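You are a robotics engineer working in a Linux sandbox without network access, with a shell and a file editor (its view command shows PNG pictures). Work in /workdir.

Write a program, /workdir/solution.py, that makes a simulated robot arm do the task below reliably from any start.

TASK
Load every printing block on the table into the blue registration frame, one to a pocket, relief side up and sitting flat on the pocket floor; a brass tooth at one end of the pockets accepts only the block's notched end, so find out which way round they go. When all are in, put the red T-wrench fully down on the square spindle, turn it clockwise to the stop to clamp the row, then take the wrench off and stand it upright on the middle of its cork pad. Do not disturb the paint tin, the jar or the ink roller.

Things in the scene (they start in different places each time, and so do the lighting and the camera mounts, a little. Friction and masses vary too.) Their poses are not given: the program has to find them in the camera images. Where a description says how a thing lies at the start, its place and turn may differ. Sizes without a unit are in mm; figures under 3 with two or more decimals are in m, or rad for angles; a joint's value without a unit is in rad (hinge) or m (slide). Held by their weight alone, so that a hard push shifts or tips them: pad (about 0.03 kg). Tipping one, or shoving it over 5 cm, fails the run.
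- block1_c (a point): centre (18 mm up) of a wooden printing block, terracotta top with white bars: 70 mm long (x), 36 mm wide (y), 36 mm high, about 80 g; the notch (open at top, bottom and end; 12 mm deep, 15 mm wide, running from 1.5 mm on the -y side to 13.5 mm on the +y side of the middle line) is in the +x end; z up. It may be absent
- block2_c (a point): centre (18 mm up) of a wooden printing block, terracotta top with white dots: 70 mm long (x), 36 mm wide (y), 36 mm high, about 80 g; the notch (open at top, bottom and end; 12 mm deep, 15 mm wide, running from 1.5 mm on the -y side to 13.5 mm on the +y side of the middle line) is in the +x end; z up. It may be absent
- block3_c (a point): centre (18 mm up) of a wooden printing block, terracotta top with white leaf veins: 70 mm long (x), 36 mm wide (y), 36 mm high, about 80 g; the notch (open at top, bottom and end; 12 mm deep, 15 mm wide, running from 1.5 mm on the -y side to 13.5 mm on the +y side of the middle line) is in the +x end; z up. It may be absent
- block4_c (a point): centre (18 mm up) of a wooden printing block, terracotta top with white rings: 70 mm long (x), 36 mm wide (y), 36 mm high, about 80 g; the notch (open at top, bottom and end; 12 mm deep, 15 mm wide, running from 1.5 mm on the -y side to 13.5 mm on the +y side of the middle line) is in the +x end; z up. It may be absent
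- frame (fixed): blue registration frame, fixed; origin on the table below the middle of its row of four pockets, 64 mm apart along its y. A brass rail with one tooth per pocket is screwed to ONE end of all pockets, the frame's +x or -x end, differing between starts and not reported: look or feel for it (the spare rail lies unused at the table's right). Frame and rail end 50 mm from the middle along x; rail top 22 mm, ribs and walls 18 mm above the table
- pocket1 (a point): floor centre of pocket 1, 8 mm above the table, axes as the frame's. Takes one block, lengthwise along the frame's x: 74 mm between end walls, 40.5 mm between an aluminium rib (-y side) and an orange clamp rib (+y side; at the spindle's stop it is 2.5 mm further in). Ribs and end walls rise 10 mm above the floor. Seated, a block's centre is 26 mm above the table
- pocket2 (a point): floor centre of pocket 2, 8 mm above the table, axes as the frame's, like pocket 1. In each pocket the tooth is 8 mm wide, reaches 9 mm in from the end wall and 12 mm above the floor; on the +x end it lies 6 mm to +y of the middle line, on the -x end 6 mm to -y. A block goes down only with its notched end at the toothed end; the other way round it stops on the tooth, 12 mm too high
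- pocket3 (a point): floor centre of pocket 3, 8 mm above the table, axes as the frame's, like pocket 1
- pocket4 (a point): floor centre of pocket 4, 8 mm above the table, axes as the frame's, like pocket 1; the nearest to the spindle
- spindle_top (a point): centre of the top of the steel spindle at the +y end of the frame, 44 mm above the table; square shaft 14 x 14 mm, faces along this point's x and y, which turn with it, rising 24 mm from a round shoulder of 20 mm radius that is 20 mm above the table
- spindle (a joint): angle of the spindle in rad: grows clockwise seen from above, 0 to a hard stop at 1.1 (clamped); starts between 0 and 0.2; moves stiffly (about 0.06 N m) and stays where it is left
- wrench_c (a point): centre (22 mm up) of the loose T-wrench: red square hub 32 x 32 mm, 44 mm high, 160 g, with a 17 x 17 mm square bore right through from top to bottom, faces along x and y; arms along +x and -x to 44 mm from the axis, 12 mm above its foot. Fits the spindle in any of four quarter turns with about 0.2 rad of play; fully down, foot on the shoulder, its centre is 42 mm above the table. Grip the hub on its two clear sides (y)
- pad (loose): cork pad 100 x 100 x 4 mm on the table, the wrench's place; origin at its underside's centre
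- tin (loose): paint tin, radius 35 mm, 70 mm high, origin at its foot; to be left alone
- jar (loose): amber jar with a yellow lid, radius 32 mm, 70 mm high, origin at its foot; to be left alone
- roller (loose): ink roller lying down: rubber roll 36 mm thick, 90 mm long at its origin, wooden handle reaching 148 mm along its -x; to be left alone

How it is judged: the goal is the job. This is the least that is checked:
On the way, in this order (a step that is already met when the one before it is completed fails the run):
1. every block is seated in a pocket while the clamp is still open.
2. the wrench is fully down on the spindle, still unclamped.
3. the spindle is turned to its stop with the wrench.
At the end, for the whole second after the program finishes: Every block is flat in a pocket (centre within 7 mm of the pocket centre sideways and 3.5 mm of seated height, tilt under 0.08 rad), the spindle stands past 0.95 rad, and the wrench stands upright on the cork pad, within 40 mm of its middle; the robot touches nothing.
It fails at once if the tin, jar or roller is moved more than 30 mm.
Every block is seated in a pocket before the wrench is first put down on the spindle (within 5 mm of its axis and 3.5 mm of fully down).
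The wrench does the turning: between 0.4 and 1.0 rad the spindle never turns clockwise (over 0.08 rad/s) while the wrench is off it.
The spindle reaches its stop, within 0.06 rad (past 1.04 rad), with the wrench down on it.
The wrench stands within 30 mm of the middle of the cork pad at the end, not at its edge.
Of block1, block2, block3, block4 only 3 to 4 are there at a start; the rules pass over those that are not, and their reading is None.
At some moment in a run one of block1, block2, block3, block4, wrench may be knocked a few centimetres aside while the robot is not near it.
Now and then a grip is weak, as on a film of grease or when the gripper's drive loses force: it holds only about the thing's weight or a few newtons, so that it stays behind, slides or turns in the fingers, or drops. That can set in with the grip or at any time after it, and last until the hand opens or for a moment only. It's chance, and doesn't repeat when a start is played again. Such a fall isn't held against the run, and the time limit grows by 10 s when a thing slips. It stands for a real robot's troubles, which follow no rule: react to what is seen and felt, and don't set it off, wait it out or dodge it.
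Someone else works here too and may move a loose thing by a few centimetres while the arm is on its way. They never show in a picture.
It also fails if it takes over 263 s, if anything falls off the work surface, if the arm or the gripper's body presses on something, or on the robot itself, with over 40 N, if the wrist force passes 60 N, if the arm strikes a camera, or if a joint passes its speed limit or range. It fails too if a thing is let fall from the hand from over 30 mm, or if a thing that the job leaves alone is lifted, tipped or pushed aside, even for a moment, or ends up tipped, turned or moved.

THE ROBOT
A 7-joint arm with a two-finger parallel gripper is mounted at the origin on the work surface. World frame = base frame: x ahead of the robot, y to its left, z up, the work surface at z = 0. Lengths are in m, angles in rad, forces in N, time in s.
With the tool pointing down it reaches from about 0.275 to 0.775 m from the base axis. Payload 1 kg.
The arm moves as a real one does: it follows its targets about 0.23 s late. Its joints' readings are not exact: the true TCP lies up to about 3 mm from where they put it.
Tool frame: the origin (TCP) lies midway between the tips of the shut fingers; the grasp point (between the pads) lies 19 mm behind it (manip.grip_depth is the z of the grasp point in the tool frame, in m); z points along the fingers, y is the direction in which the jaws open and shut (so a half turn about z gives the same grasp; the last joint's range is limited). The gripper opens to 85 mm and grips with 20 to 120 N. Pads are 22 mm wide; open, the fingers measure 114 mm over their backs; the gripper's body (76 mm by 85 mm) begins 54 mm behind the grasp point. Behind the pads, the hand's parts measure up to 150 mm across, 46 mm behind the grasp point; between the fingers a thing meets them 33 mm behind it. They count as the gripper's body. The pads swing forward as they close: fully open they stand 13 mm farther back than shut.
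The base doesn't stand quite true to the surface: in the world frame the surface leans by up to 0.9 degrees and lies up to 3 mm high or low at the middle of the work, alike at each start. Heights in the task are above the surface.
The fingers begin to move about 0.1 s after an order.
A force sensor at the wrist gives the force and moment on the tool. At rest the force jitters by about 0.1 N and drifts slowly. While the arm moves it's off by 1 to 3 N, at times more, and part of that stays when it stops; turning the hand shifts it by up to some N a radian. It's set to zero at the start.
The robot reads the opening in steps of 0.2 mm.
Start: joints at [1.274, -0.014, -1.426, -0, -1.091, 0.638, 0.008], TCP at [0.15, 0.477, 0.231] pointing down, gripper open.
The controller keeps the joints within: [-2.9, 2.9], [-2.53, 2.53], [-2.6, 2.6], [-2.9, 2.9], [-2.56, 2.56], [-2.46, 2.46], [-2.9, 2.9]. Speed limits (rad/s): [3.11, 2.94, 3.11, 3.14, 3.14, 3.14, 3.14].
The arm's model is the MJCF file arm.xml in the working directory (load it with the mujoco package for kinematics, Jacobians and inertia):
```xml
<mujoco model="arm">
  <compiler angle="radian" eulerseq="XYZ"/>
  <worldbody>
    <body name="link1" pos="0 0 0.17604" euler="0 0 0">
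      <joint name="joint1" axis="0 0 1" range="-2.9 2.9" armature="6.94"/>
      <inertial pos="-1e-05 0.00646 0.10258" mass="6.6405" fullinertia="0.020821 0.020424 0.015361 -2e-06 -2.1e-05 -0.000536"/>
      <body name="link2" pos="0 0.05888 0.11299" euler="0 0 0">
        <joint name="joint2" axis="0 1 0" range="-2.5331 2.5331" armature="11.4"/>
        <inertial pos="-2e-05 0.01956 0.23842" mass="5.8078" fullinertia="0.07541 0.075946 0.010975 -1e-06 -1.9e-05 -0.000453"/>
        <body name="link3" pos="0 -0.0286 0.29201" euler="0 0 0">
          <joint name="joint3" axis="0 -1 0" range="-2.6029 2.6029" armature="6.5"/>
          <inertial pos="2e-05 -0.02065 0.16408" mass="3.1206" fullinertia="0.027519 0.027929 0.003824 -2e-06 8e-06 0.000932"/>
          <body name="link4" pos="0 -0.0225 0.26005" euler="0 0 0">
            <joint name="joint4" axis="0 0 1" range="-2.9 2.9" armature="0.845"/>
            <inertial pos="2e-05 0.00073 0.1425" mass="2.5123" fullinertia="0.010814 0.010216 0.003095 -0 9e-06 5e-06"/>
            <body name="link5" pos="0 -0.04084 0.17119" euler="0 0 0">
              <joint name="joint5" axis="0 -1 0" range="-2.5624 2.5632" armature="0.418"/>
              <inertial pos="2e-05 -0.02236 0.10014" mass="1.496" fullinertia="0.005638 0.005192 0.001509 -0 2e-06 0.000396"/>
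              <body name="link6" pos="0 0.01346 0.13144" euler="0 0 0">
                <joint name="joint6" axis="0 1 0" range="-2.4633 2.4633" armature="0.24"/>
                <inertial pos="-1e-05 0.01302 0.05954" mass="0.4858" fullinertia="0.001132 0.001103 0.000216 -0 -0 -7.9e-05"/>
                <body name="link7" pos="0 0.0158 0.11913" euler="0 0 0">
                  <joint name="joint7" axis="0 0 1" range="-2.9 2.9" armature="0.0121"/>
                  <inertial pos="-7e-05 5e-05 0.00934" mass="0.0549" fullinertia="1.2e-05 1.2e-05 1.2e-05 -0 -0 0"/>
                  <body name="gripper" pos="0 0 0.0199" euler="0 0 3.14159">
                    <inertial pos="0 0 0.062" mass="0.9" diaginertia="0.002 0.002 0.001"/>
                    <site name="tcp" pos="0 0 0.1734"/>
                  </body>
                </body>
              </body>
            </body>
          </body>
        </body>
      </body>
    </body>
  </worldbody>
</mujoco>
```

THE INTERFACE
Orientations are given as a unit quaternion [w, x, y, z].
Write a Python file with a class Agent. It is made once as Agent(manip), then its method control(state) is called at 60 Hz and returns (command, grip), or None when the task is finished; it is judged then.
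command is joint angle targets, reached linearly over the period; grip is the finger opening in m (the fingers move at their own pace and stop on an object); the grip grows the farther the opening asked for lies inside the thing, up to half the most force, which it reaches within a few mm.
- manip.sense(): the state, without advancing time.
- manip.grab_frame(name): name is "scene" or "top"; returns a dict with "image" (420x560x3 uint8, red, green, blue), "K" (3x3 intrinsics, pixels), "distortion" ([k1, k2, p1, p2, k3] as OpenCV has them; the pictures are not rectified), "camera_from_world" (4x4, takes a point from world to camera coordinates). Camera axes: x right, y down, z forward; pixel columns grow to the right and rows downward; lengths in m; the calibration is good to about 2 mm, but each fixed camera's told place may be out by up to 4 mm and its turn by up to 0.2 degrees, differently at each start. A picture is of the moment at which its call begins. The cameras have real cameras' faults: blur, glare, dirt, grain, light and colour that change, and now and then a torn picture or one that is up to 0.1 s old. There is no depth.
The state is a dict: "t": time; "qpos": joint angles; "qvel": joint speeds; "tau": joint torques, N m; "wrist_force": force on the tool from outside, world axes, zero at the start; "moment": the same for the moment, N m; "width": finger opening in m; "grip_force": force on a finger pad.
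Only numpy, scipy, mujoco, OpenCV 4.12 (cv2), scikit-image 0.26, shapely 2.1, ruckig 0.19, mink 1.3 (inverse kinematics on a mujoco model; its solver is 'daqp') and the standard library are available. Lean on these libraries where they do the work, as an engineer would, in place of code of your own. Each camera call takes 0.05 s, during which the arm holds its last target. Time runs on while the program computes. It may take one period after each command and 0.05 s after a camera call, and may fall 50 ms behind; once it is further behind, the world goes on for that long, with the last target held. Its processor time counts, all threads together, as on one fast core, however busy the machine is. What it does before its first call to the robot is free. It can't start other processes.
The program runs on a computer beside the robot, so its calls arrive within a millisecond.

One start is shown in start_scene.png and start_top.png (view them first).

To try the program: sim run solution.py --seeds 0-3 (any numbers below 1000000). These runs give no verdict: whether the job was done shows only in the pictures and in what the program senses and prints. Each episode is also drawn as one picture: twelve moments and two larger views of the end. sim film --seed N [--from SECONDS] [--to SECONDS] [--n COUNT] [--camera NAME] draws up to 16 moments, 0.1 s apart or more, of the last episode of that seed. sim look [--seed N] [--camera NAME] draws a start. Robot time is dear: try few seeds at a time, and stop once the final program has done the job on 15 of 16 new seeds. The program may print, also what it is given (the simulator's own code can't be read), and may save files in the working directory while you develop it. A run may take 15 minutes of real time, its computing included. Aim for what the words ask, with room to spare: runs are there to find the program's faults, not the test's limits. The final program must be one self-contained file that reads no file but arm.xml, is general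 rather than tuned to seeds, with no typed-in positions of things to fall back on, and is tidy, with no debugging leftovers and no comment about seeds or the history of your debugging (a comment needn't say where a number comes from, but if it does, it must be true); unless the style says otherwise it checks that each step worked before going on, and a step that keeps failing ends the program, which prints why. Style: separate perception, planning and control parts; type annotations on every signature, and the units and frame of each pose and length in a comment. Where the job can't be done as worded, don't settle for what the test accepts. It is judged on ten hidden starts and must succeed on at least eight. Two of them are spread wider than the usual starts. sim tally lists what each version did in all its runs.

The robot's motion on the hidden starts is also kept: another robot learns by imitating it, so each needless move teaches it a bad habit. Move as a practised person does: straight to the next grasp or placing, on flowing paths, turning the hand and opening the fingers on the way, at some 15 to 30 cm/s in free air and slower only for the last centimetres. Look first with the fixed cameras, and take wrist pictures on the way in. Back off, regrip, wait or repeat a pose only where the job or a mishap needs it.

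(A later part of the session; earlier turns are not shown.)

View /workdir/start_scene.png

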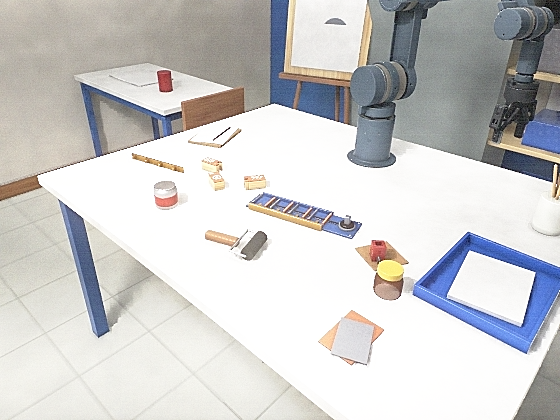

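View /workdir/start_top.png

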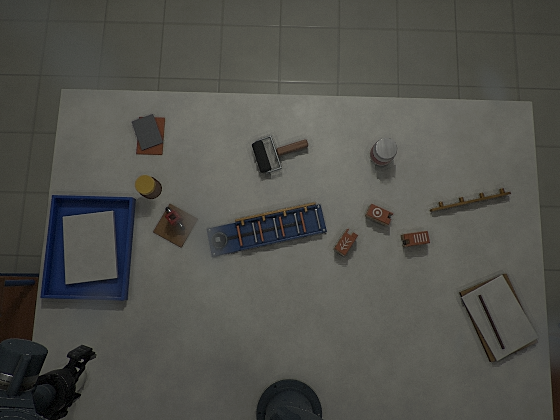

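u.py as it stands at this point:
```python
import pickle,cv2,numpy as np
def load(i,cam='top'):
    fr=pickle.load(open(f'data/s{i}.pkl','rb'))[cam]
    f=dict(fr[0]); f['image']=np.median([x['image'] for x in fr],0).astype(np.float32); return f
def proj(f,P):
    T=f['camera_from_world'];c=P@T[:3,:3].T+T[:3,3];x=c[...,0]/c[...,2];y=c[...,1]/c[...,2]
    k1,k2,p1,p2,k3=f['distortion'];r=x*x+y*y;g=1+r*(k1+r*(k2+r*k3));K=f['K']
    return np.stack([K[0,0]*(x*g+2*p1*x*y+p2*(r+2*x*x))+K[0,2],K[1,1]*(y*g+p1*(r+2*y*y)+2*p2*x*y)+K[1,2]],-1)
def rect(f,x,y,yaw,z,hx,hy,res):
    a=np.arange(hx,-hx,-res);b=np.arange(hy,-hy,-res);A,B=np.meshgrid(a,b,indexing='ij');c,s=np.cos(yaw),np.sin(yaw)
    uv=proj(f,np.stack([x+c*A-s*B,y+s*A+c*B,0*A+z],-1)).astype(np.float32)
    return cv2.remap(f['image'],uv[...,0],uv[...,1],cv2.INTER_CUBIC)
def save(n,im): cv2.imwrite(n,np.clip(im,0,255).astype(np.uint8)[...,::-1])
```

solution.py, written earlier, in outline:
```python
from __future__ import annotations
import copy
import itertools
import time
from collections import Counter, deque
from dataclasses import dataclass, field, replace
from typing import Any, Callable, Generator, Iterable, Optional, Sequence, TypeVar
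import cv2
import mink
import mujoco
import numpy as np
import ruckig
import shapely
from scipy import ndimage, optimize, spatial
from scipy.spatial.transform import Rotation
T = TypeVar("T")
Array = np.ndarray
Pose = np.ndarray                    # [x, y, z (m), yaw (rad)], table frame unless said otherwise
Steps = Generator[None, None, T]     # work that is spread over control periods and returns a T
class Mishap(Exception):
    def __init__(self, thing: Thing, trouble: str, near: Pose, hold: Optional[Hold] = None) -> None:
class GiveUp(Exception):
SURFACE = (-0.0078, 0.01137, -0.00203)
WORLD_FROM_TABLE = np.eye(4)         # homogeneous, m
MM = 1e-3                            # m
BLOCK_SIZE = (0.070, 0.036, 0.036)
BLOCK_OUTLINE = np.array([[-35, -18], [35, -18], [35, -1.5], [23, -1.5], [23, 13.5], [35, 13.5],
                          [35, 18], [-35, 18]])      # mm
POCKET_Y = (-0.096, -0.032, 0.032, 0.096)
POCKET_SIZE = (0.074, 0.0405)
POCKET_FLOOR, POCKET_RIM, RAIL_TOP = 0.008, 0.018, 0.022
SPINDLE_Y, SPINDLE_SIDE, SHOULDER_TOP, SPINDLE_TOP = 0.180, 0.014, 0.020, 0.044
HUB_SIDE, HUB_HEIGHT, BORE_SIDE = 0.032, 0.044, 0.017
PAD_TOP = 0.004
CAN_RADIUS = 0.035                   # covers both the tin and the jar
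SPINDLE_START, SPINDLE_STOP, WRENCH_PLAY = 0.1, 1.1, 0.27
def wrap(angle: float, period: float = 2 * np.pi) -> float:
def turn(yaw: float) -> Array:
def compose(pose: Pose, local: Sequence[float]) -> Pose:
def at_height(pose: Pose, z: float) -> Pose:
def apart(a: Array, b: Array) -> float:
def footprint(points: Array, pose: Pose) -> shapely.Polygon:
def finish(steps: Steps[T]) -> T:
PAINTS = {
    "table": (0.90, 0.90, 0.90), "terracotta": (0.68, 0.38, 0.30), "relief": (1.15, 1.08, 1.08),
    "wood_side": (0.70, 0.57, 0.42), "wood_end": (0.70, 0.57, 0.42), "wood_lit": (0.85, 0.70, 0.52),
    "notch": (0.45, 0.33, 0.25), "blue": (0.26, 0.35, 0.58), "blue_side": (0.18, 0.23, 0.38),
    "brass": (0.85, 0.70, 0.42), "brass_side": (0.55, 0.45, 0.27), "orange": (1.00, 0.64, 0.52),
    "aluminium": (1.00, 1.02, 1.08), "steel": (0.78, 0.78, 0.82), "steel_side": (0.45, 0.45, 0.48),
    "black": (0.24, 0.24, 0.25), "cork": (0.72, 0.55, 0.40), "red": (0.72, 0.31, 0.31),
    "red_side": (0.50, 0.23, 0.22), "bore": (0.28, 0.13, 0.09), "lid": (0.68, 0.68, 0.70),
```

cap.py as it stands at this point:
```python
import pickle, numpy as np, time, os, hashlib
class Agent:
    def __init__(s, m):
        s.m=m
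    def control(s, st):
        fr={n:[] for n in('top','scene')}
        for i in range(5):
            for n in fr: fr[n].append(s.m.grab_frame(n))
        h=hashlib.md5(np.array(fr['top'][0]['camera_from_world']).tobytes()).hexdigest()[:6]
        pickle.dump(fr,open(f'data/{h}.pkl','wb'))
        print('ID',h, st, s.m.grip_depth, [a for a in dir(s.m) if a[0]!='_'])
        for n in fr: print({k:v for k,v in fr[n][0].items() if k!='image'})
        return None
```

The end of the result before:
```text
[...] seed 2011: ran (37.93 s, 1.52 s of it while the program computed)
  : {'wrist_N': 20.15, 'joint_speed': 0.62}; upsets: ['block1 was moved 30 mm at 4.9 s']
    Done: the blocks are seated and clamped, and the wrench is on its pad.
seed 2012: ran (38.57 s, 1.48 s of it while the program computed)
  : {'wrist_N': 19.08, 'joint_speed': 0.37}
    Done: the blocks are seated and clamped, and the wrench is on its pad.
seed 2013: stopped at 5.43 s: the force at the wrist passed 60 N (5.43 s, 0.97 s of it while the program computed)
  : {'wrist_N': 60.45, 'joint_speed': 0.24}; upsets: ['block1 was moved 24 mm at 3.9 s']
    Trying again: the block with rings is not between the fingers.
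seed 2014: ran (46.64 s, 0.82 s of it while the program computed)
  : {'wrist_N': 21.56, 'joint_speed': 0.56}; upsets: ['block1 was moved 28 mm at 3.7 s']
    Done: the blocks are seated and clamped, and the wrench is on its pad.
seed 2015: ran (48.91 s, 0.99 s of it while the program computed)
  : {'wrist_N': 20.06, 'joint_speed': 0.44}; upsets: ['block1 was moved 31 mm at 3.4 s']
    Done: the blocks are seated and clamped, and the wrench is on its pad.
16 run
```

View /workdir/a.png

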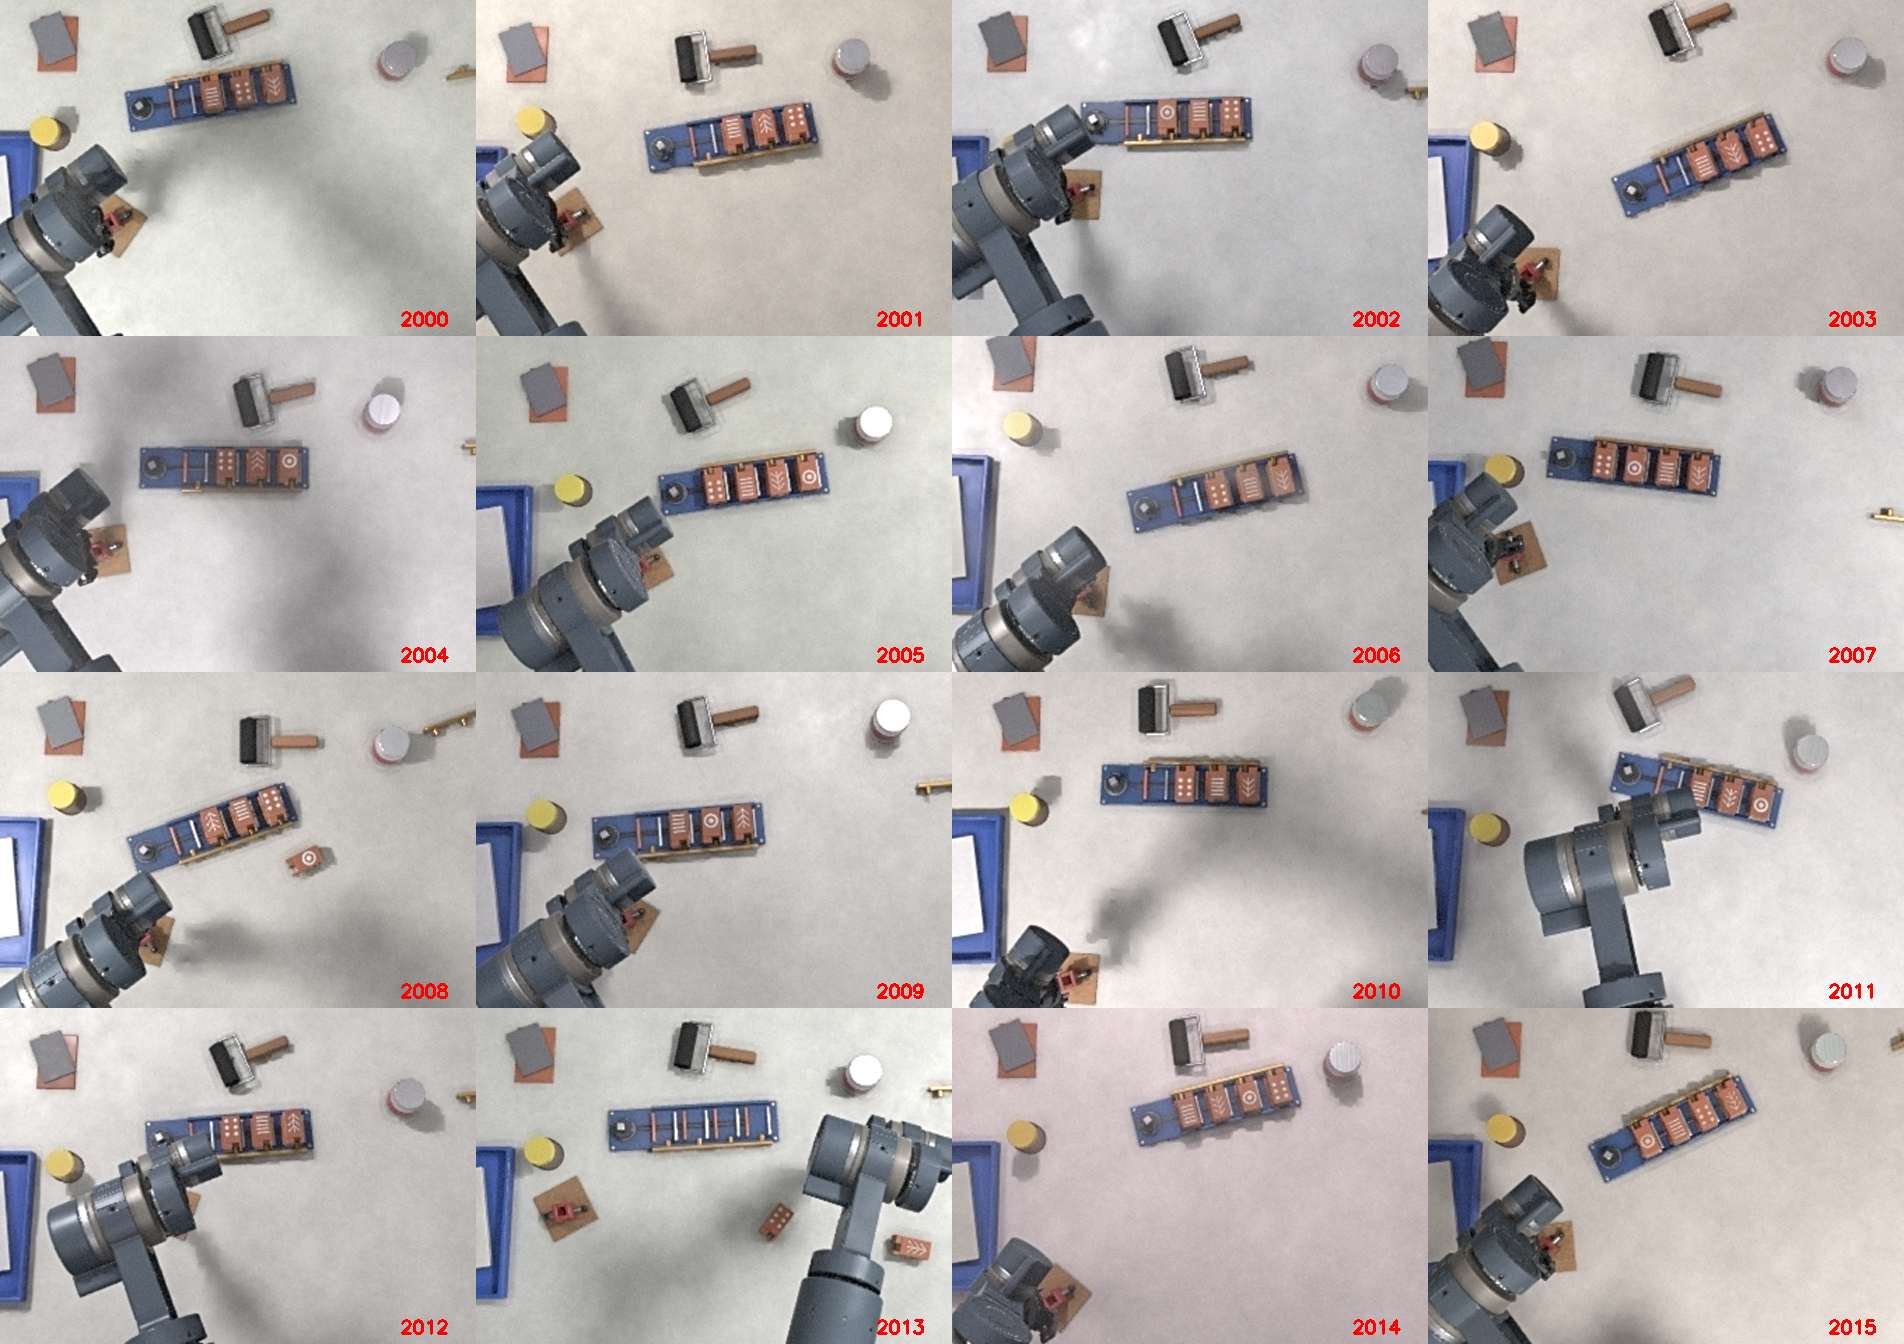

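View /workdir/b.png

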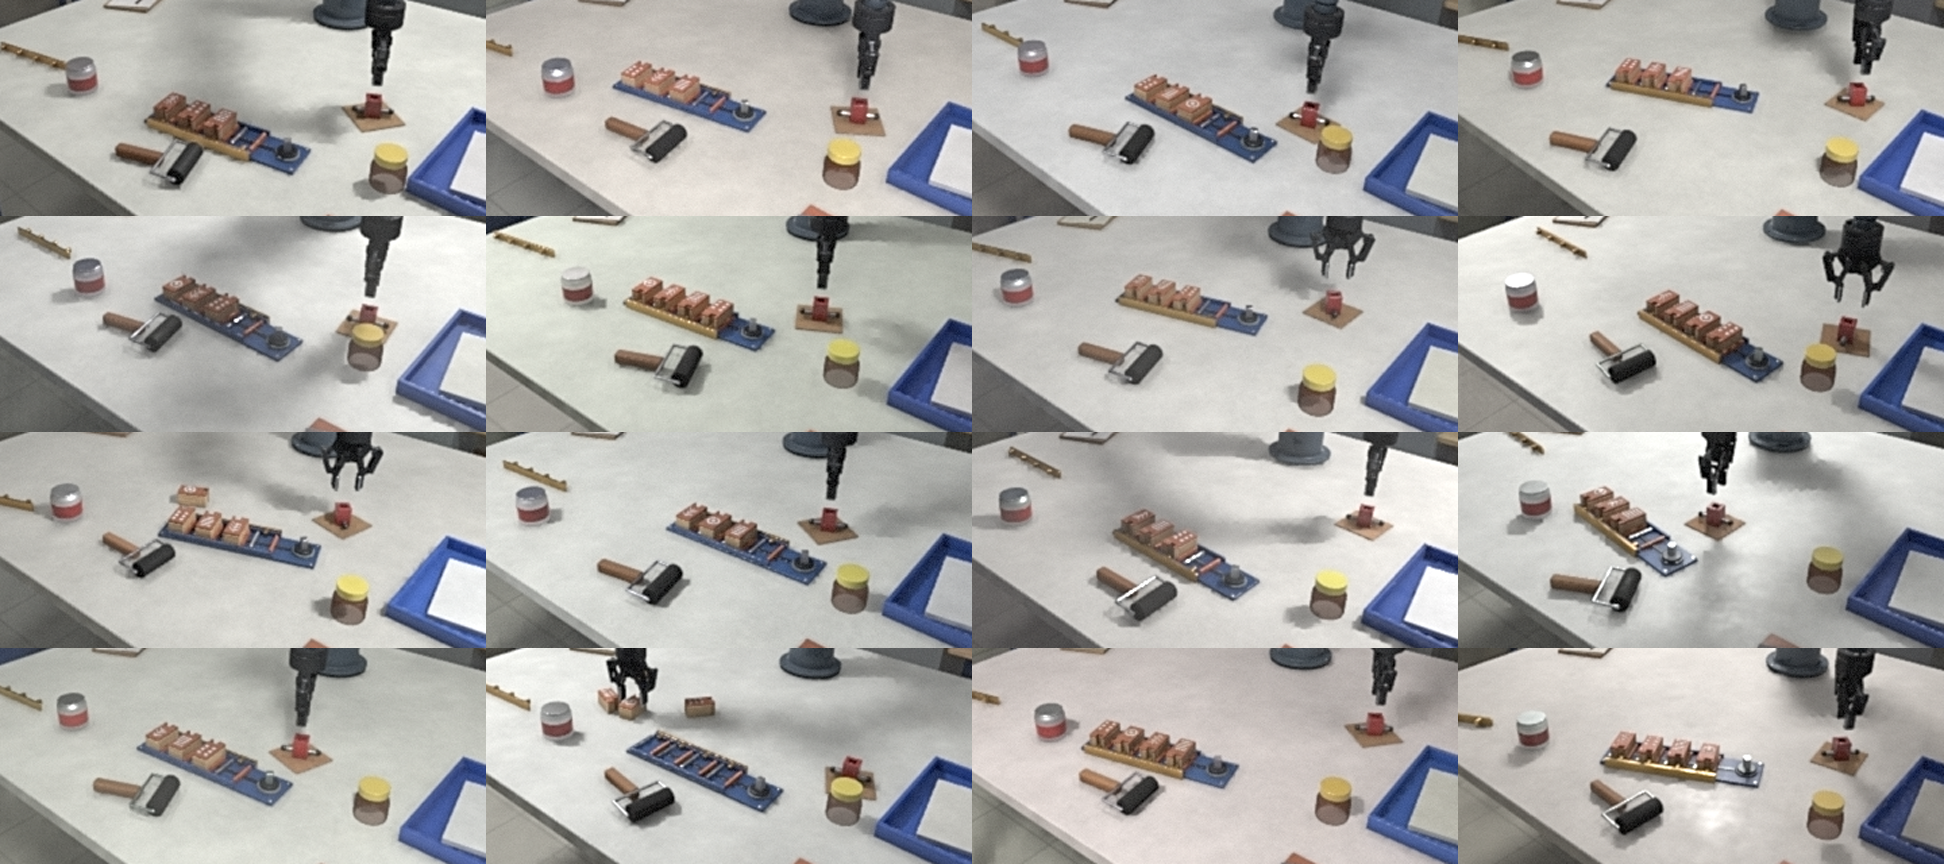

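```bash
cd /workdir; export OMP_NUM_THREADS=1; sed -i 's/range(5)/range(3)/' cap.py; sim run cap.py --seeds 2000-2047 > cap.log; python - <<'E'
import re,os
for s,h in re.findall(r'seed (\d+):.*?ID (\w+)',open('cap.log').read(),re.S): os.rename(f'data/{h}.pkl',f'data/s{s}.pkl')
E
cat > t13.py <<'E'
from solution import *
import u,solution
np.set_printoptions(precision=1,suppress=True,linewidth=200);ims=[]
for i in range(2000,2048):
    a,b=u.load(i),u.load(i,'scene');v=View(a);im=v.rgb*170;t0=time.time()
    try: s=Scene(a,b)
    except GiveUp as e: print(i,e);ims.append(im[120:330,130:470]);continue
    print(i,len(s.blocks),len(s.cans),'-' if s.base is None else '',round(min(t.usual_score['top'] for t in s.things),2),round(min(t.usual_score['scene'] for t in s.things),2),round(time.time()-t0,1),end=' | ')
    for sh,p in [t.placed for t in s.things]+s.cans:
        cv2.polylines(im,[cv2.convexHull(np.rint(v.project(sh.corners*[1.15,1.15,1]@turn(p[3]).T+p[:3])).astype(np.int32))],True,(0,200,0))
    for p in [t.pose for t in s.blocks]+[s.seat(1)]: cv2.circle(im,tuple(v.project(compose(p,[.058,0,.03,0])[None,:3])[0].astype(int).tolist()),2,(255,0,255),-1)
    ims.append(im[120:330,130:470])
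u.save('a.png',np.vstack([np.hstack(ims[i:i+6]) for i in range(0,48,6)]))
E
python t13.py; python - <<'E'
from solution import *
import u,solution
np.set_printoptions(precision=1,suppress=True,linewidth=200);print()
_s=solution.search;_m=solution.match_relief
def se(v,sh,n,*a,**k):
    m=yield from _s(v,sh,n,*a,**k)
    if sh is ANY_BLOCK and apart(n,[.52,-.11])<.07: print(n*1e3,m.pose*1e3,round(m.score,2))
    return m
def mr(v,r,n,*a):
    m=_m(v,r,n,*a)
    if apart(n,[.52,-.11])<.07 or m.score>.72: print(r,m.pose*1e3,round(m.score,2))
    return m
solution.search=se;solution.match_relief=mr
s=Scene(u.load(2008),u.load(2008,'scene'));print([(b.relief,b.pose*1e3) for b in s.blocks])
E
```

View /workdir/a.png

```text
2000 3 2  0.7 0.76 1.7 | 2001 3 2  0.7 0.66 1.7 | 2002 3 2  0.71 0.79 1.6 | 2003 3 2  0.72 0.79 1.7 | 2004 3 2  0.72 0.76 1.7 | 2005 4 2  0.61 0.72 1.1 | 2006 3 2  0.61 0.77 1.7 | 2007 4 2  0.66 0.63 1.1 | 2008 3 2  0.64 0.52 1.6 | 2009 3 2  0.68 0.76 1.6 | 2010 3 2 - 0.57 0.63 1.9 | 2011 3 2  0.52 0.66 1.6 | 2012 3 2  0.69 0.72 1.6 | 2013 4 2  0.64 0.68 1.2 | 2014 4 2  0.61 0.76 1.3 | 2015 4 2  0.67 0.64 1.1 | 2016 3 2  0.71 0.82 1.6 | 2017 4 2  0.72 0.71 1.2 | 2018 3 2  0.73 0.71 1.6 | 2019 3 2  0.64 0.74 1.5 | 2020 only 2 blocks are to be seen
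2021 4 2  0.71 0.63 1.5 | 2022 3 2  0.68 0.68 1.5 | 2023 3 2  0.74 0.76 1.6 | 2024 3 2  0.69 0.77 1.5 | 2025 3 2  0.72 0.64 1.6 | 2026 4 2  0.71 0.68 1.2 | 2027 3 2  0.68 0.65 1.6 | 2028 3 2  0.62 0.7 1.7 | 2029 3 2  0.61 0.74 1.6 | 2030 3 2  0.68 0.74 1.6 | 2031 3 2  0.66 0.73 1.6 | 2032 4 2  0.61 0.63 1.1 | 2033 4 2  0.67 0.71 1.3 | 2034 3 2  0.71 0.73 1.7 | 2035 3 2  0.66 0.69 1.7 | 2036 3 2  0.7 0.69 1.6 | 2037 3 2  0.68 0.72 2.8 | 2038 4 2  0.68 0.64 1.3 | 2039 4 2  0.69 0.73 1.6 | 2040 3 2  0.61 0.75 1.7 | 2041 4 2  0.76 0.64 1.4 | 2042 3 2  0.73 0.72 2.0 | 2043 3 2  0.68 0.76 1.6 | 2044 3 2  0.72 0.67 1.7 | 2045 3 2  0.66 0.65 1.7 | 2046 3 2  0.65 0.73 1.6 | 2047 3 2  0.69 0.71 1.6 | 
dots [ 445.4 -339.4    0.   455.4] 0.78
dots [ 431.1 -346.5    0.  3597. ] 0.98
[508.9 -47.2   0.    0. ] [505.9 -50.1   0.  785.4] 0.46
[505.9 -50.1   0.  785.4] [505.9 -50.1   0.  785.4] 0.46
bars [ 532.3 -407.1    0.  1400.8] 0.78
bars [ 528.4 -423.6    0.  4542.4] 0.9
[ 468.2 -134.9    0.     0. ] [ 459.3 -122.9    0.  2356.2] 0.62
[ 459.3 -122.9    0.  2356.2] [ 459.3 -122.9    0.  2356.2] 0.61
leaf [ 446.3 -113.6    0.  2516.2] 0.38
leaf [ 460.9 -124.1    0.  5657.8] 0.85
rings [ 446.3 -113.1    0.  2676.2] 0.3
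rings [ 458.5 -122.3    0.  5657.8] 0.47
[523.9 -85.6   0.    0. ] [505.8 -52.7   0.  785.4] 0.45
[505.8 -52.7   0.  785.4] [505.7 -49.7   0.  785.4] 0.45
[493.9 -56.6   0.    0. ] [ 522.3  -48.7    0.  2356.2] 0.53
[ 522.3  -48.7    0.  2356.2] [ 529.3  -46.8    0.  2606.2] 0.56
rings [ 546.   -45.3    0.  2926.2] 0.34
rings [ 527.8  -67.9    0.  5427.8] 0.24
[('dots', array([ 431.1, -347. ,    0. , 3597.2])), ('bars', array([ 528.4, -423.9,    0. , 4508. ])), ('leaf', array([ 460.4, -124. ,    0. , 5637.8]))]
```

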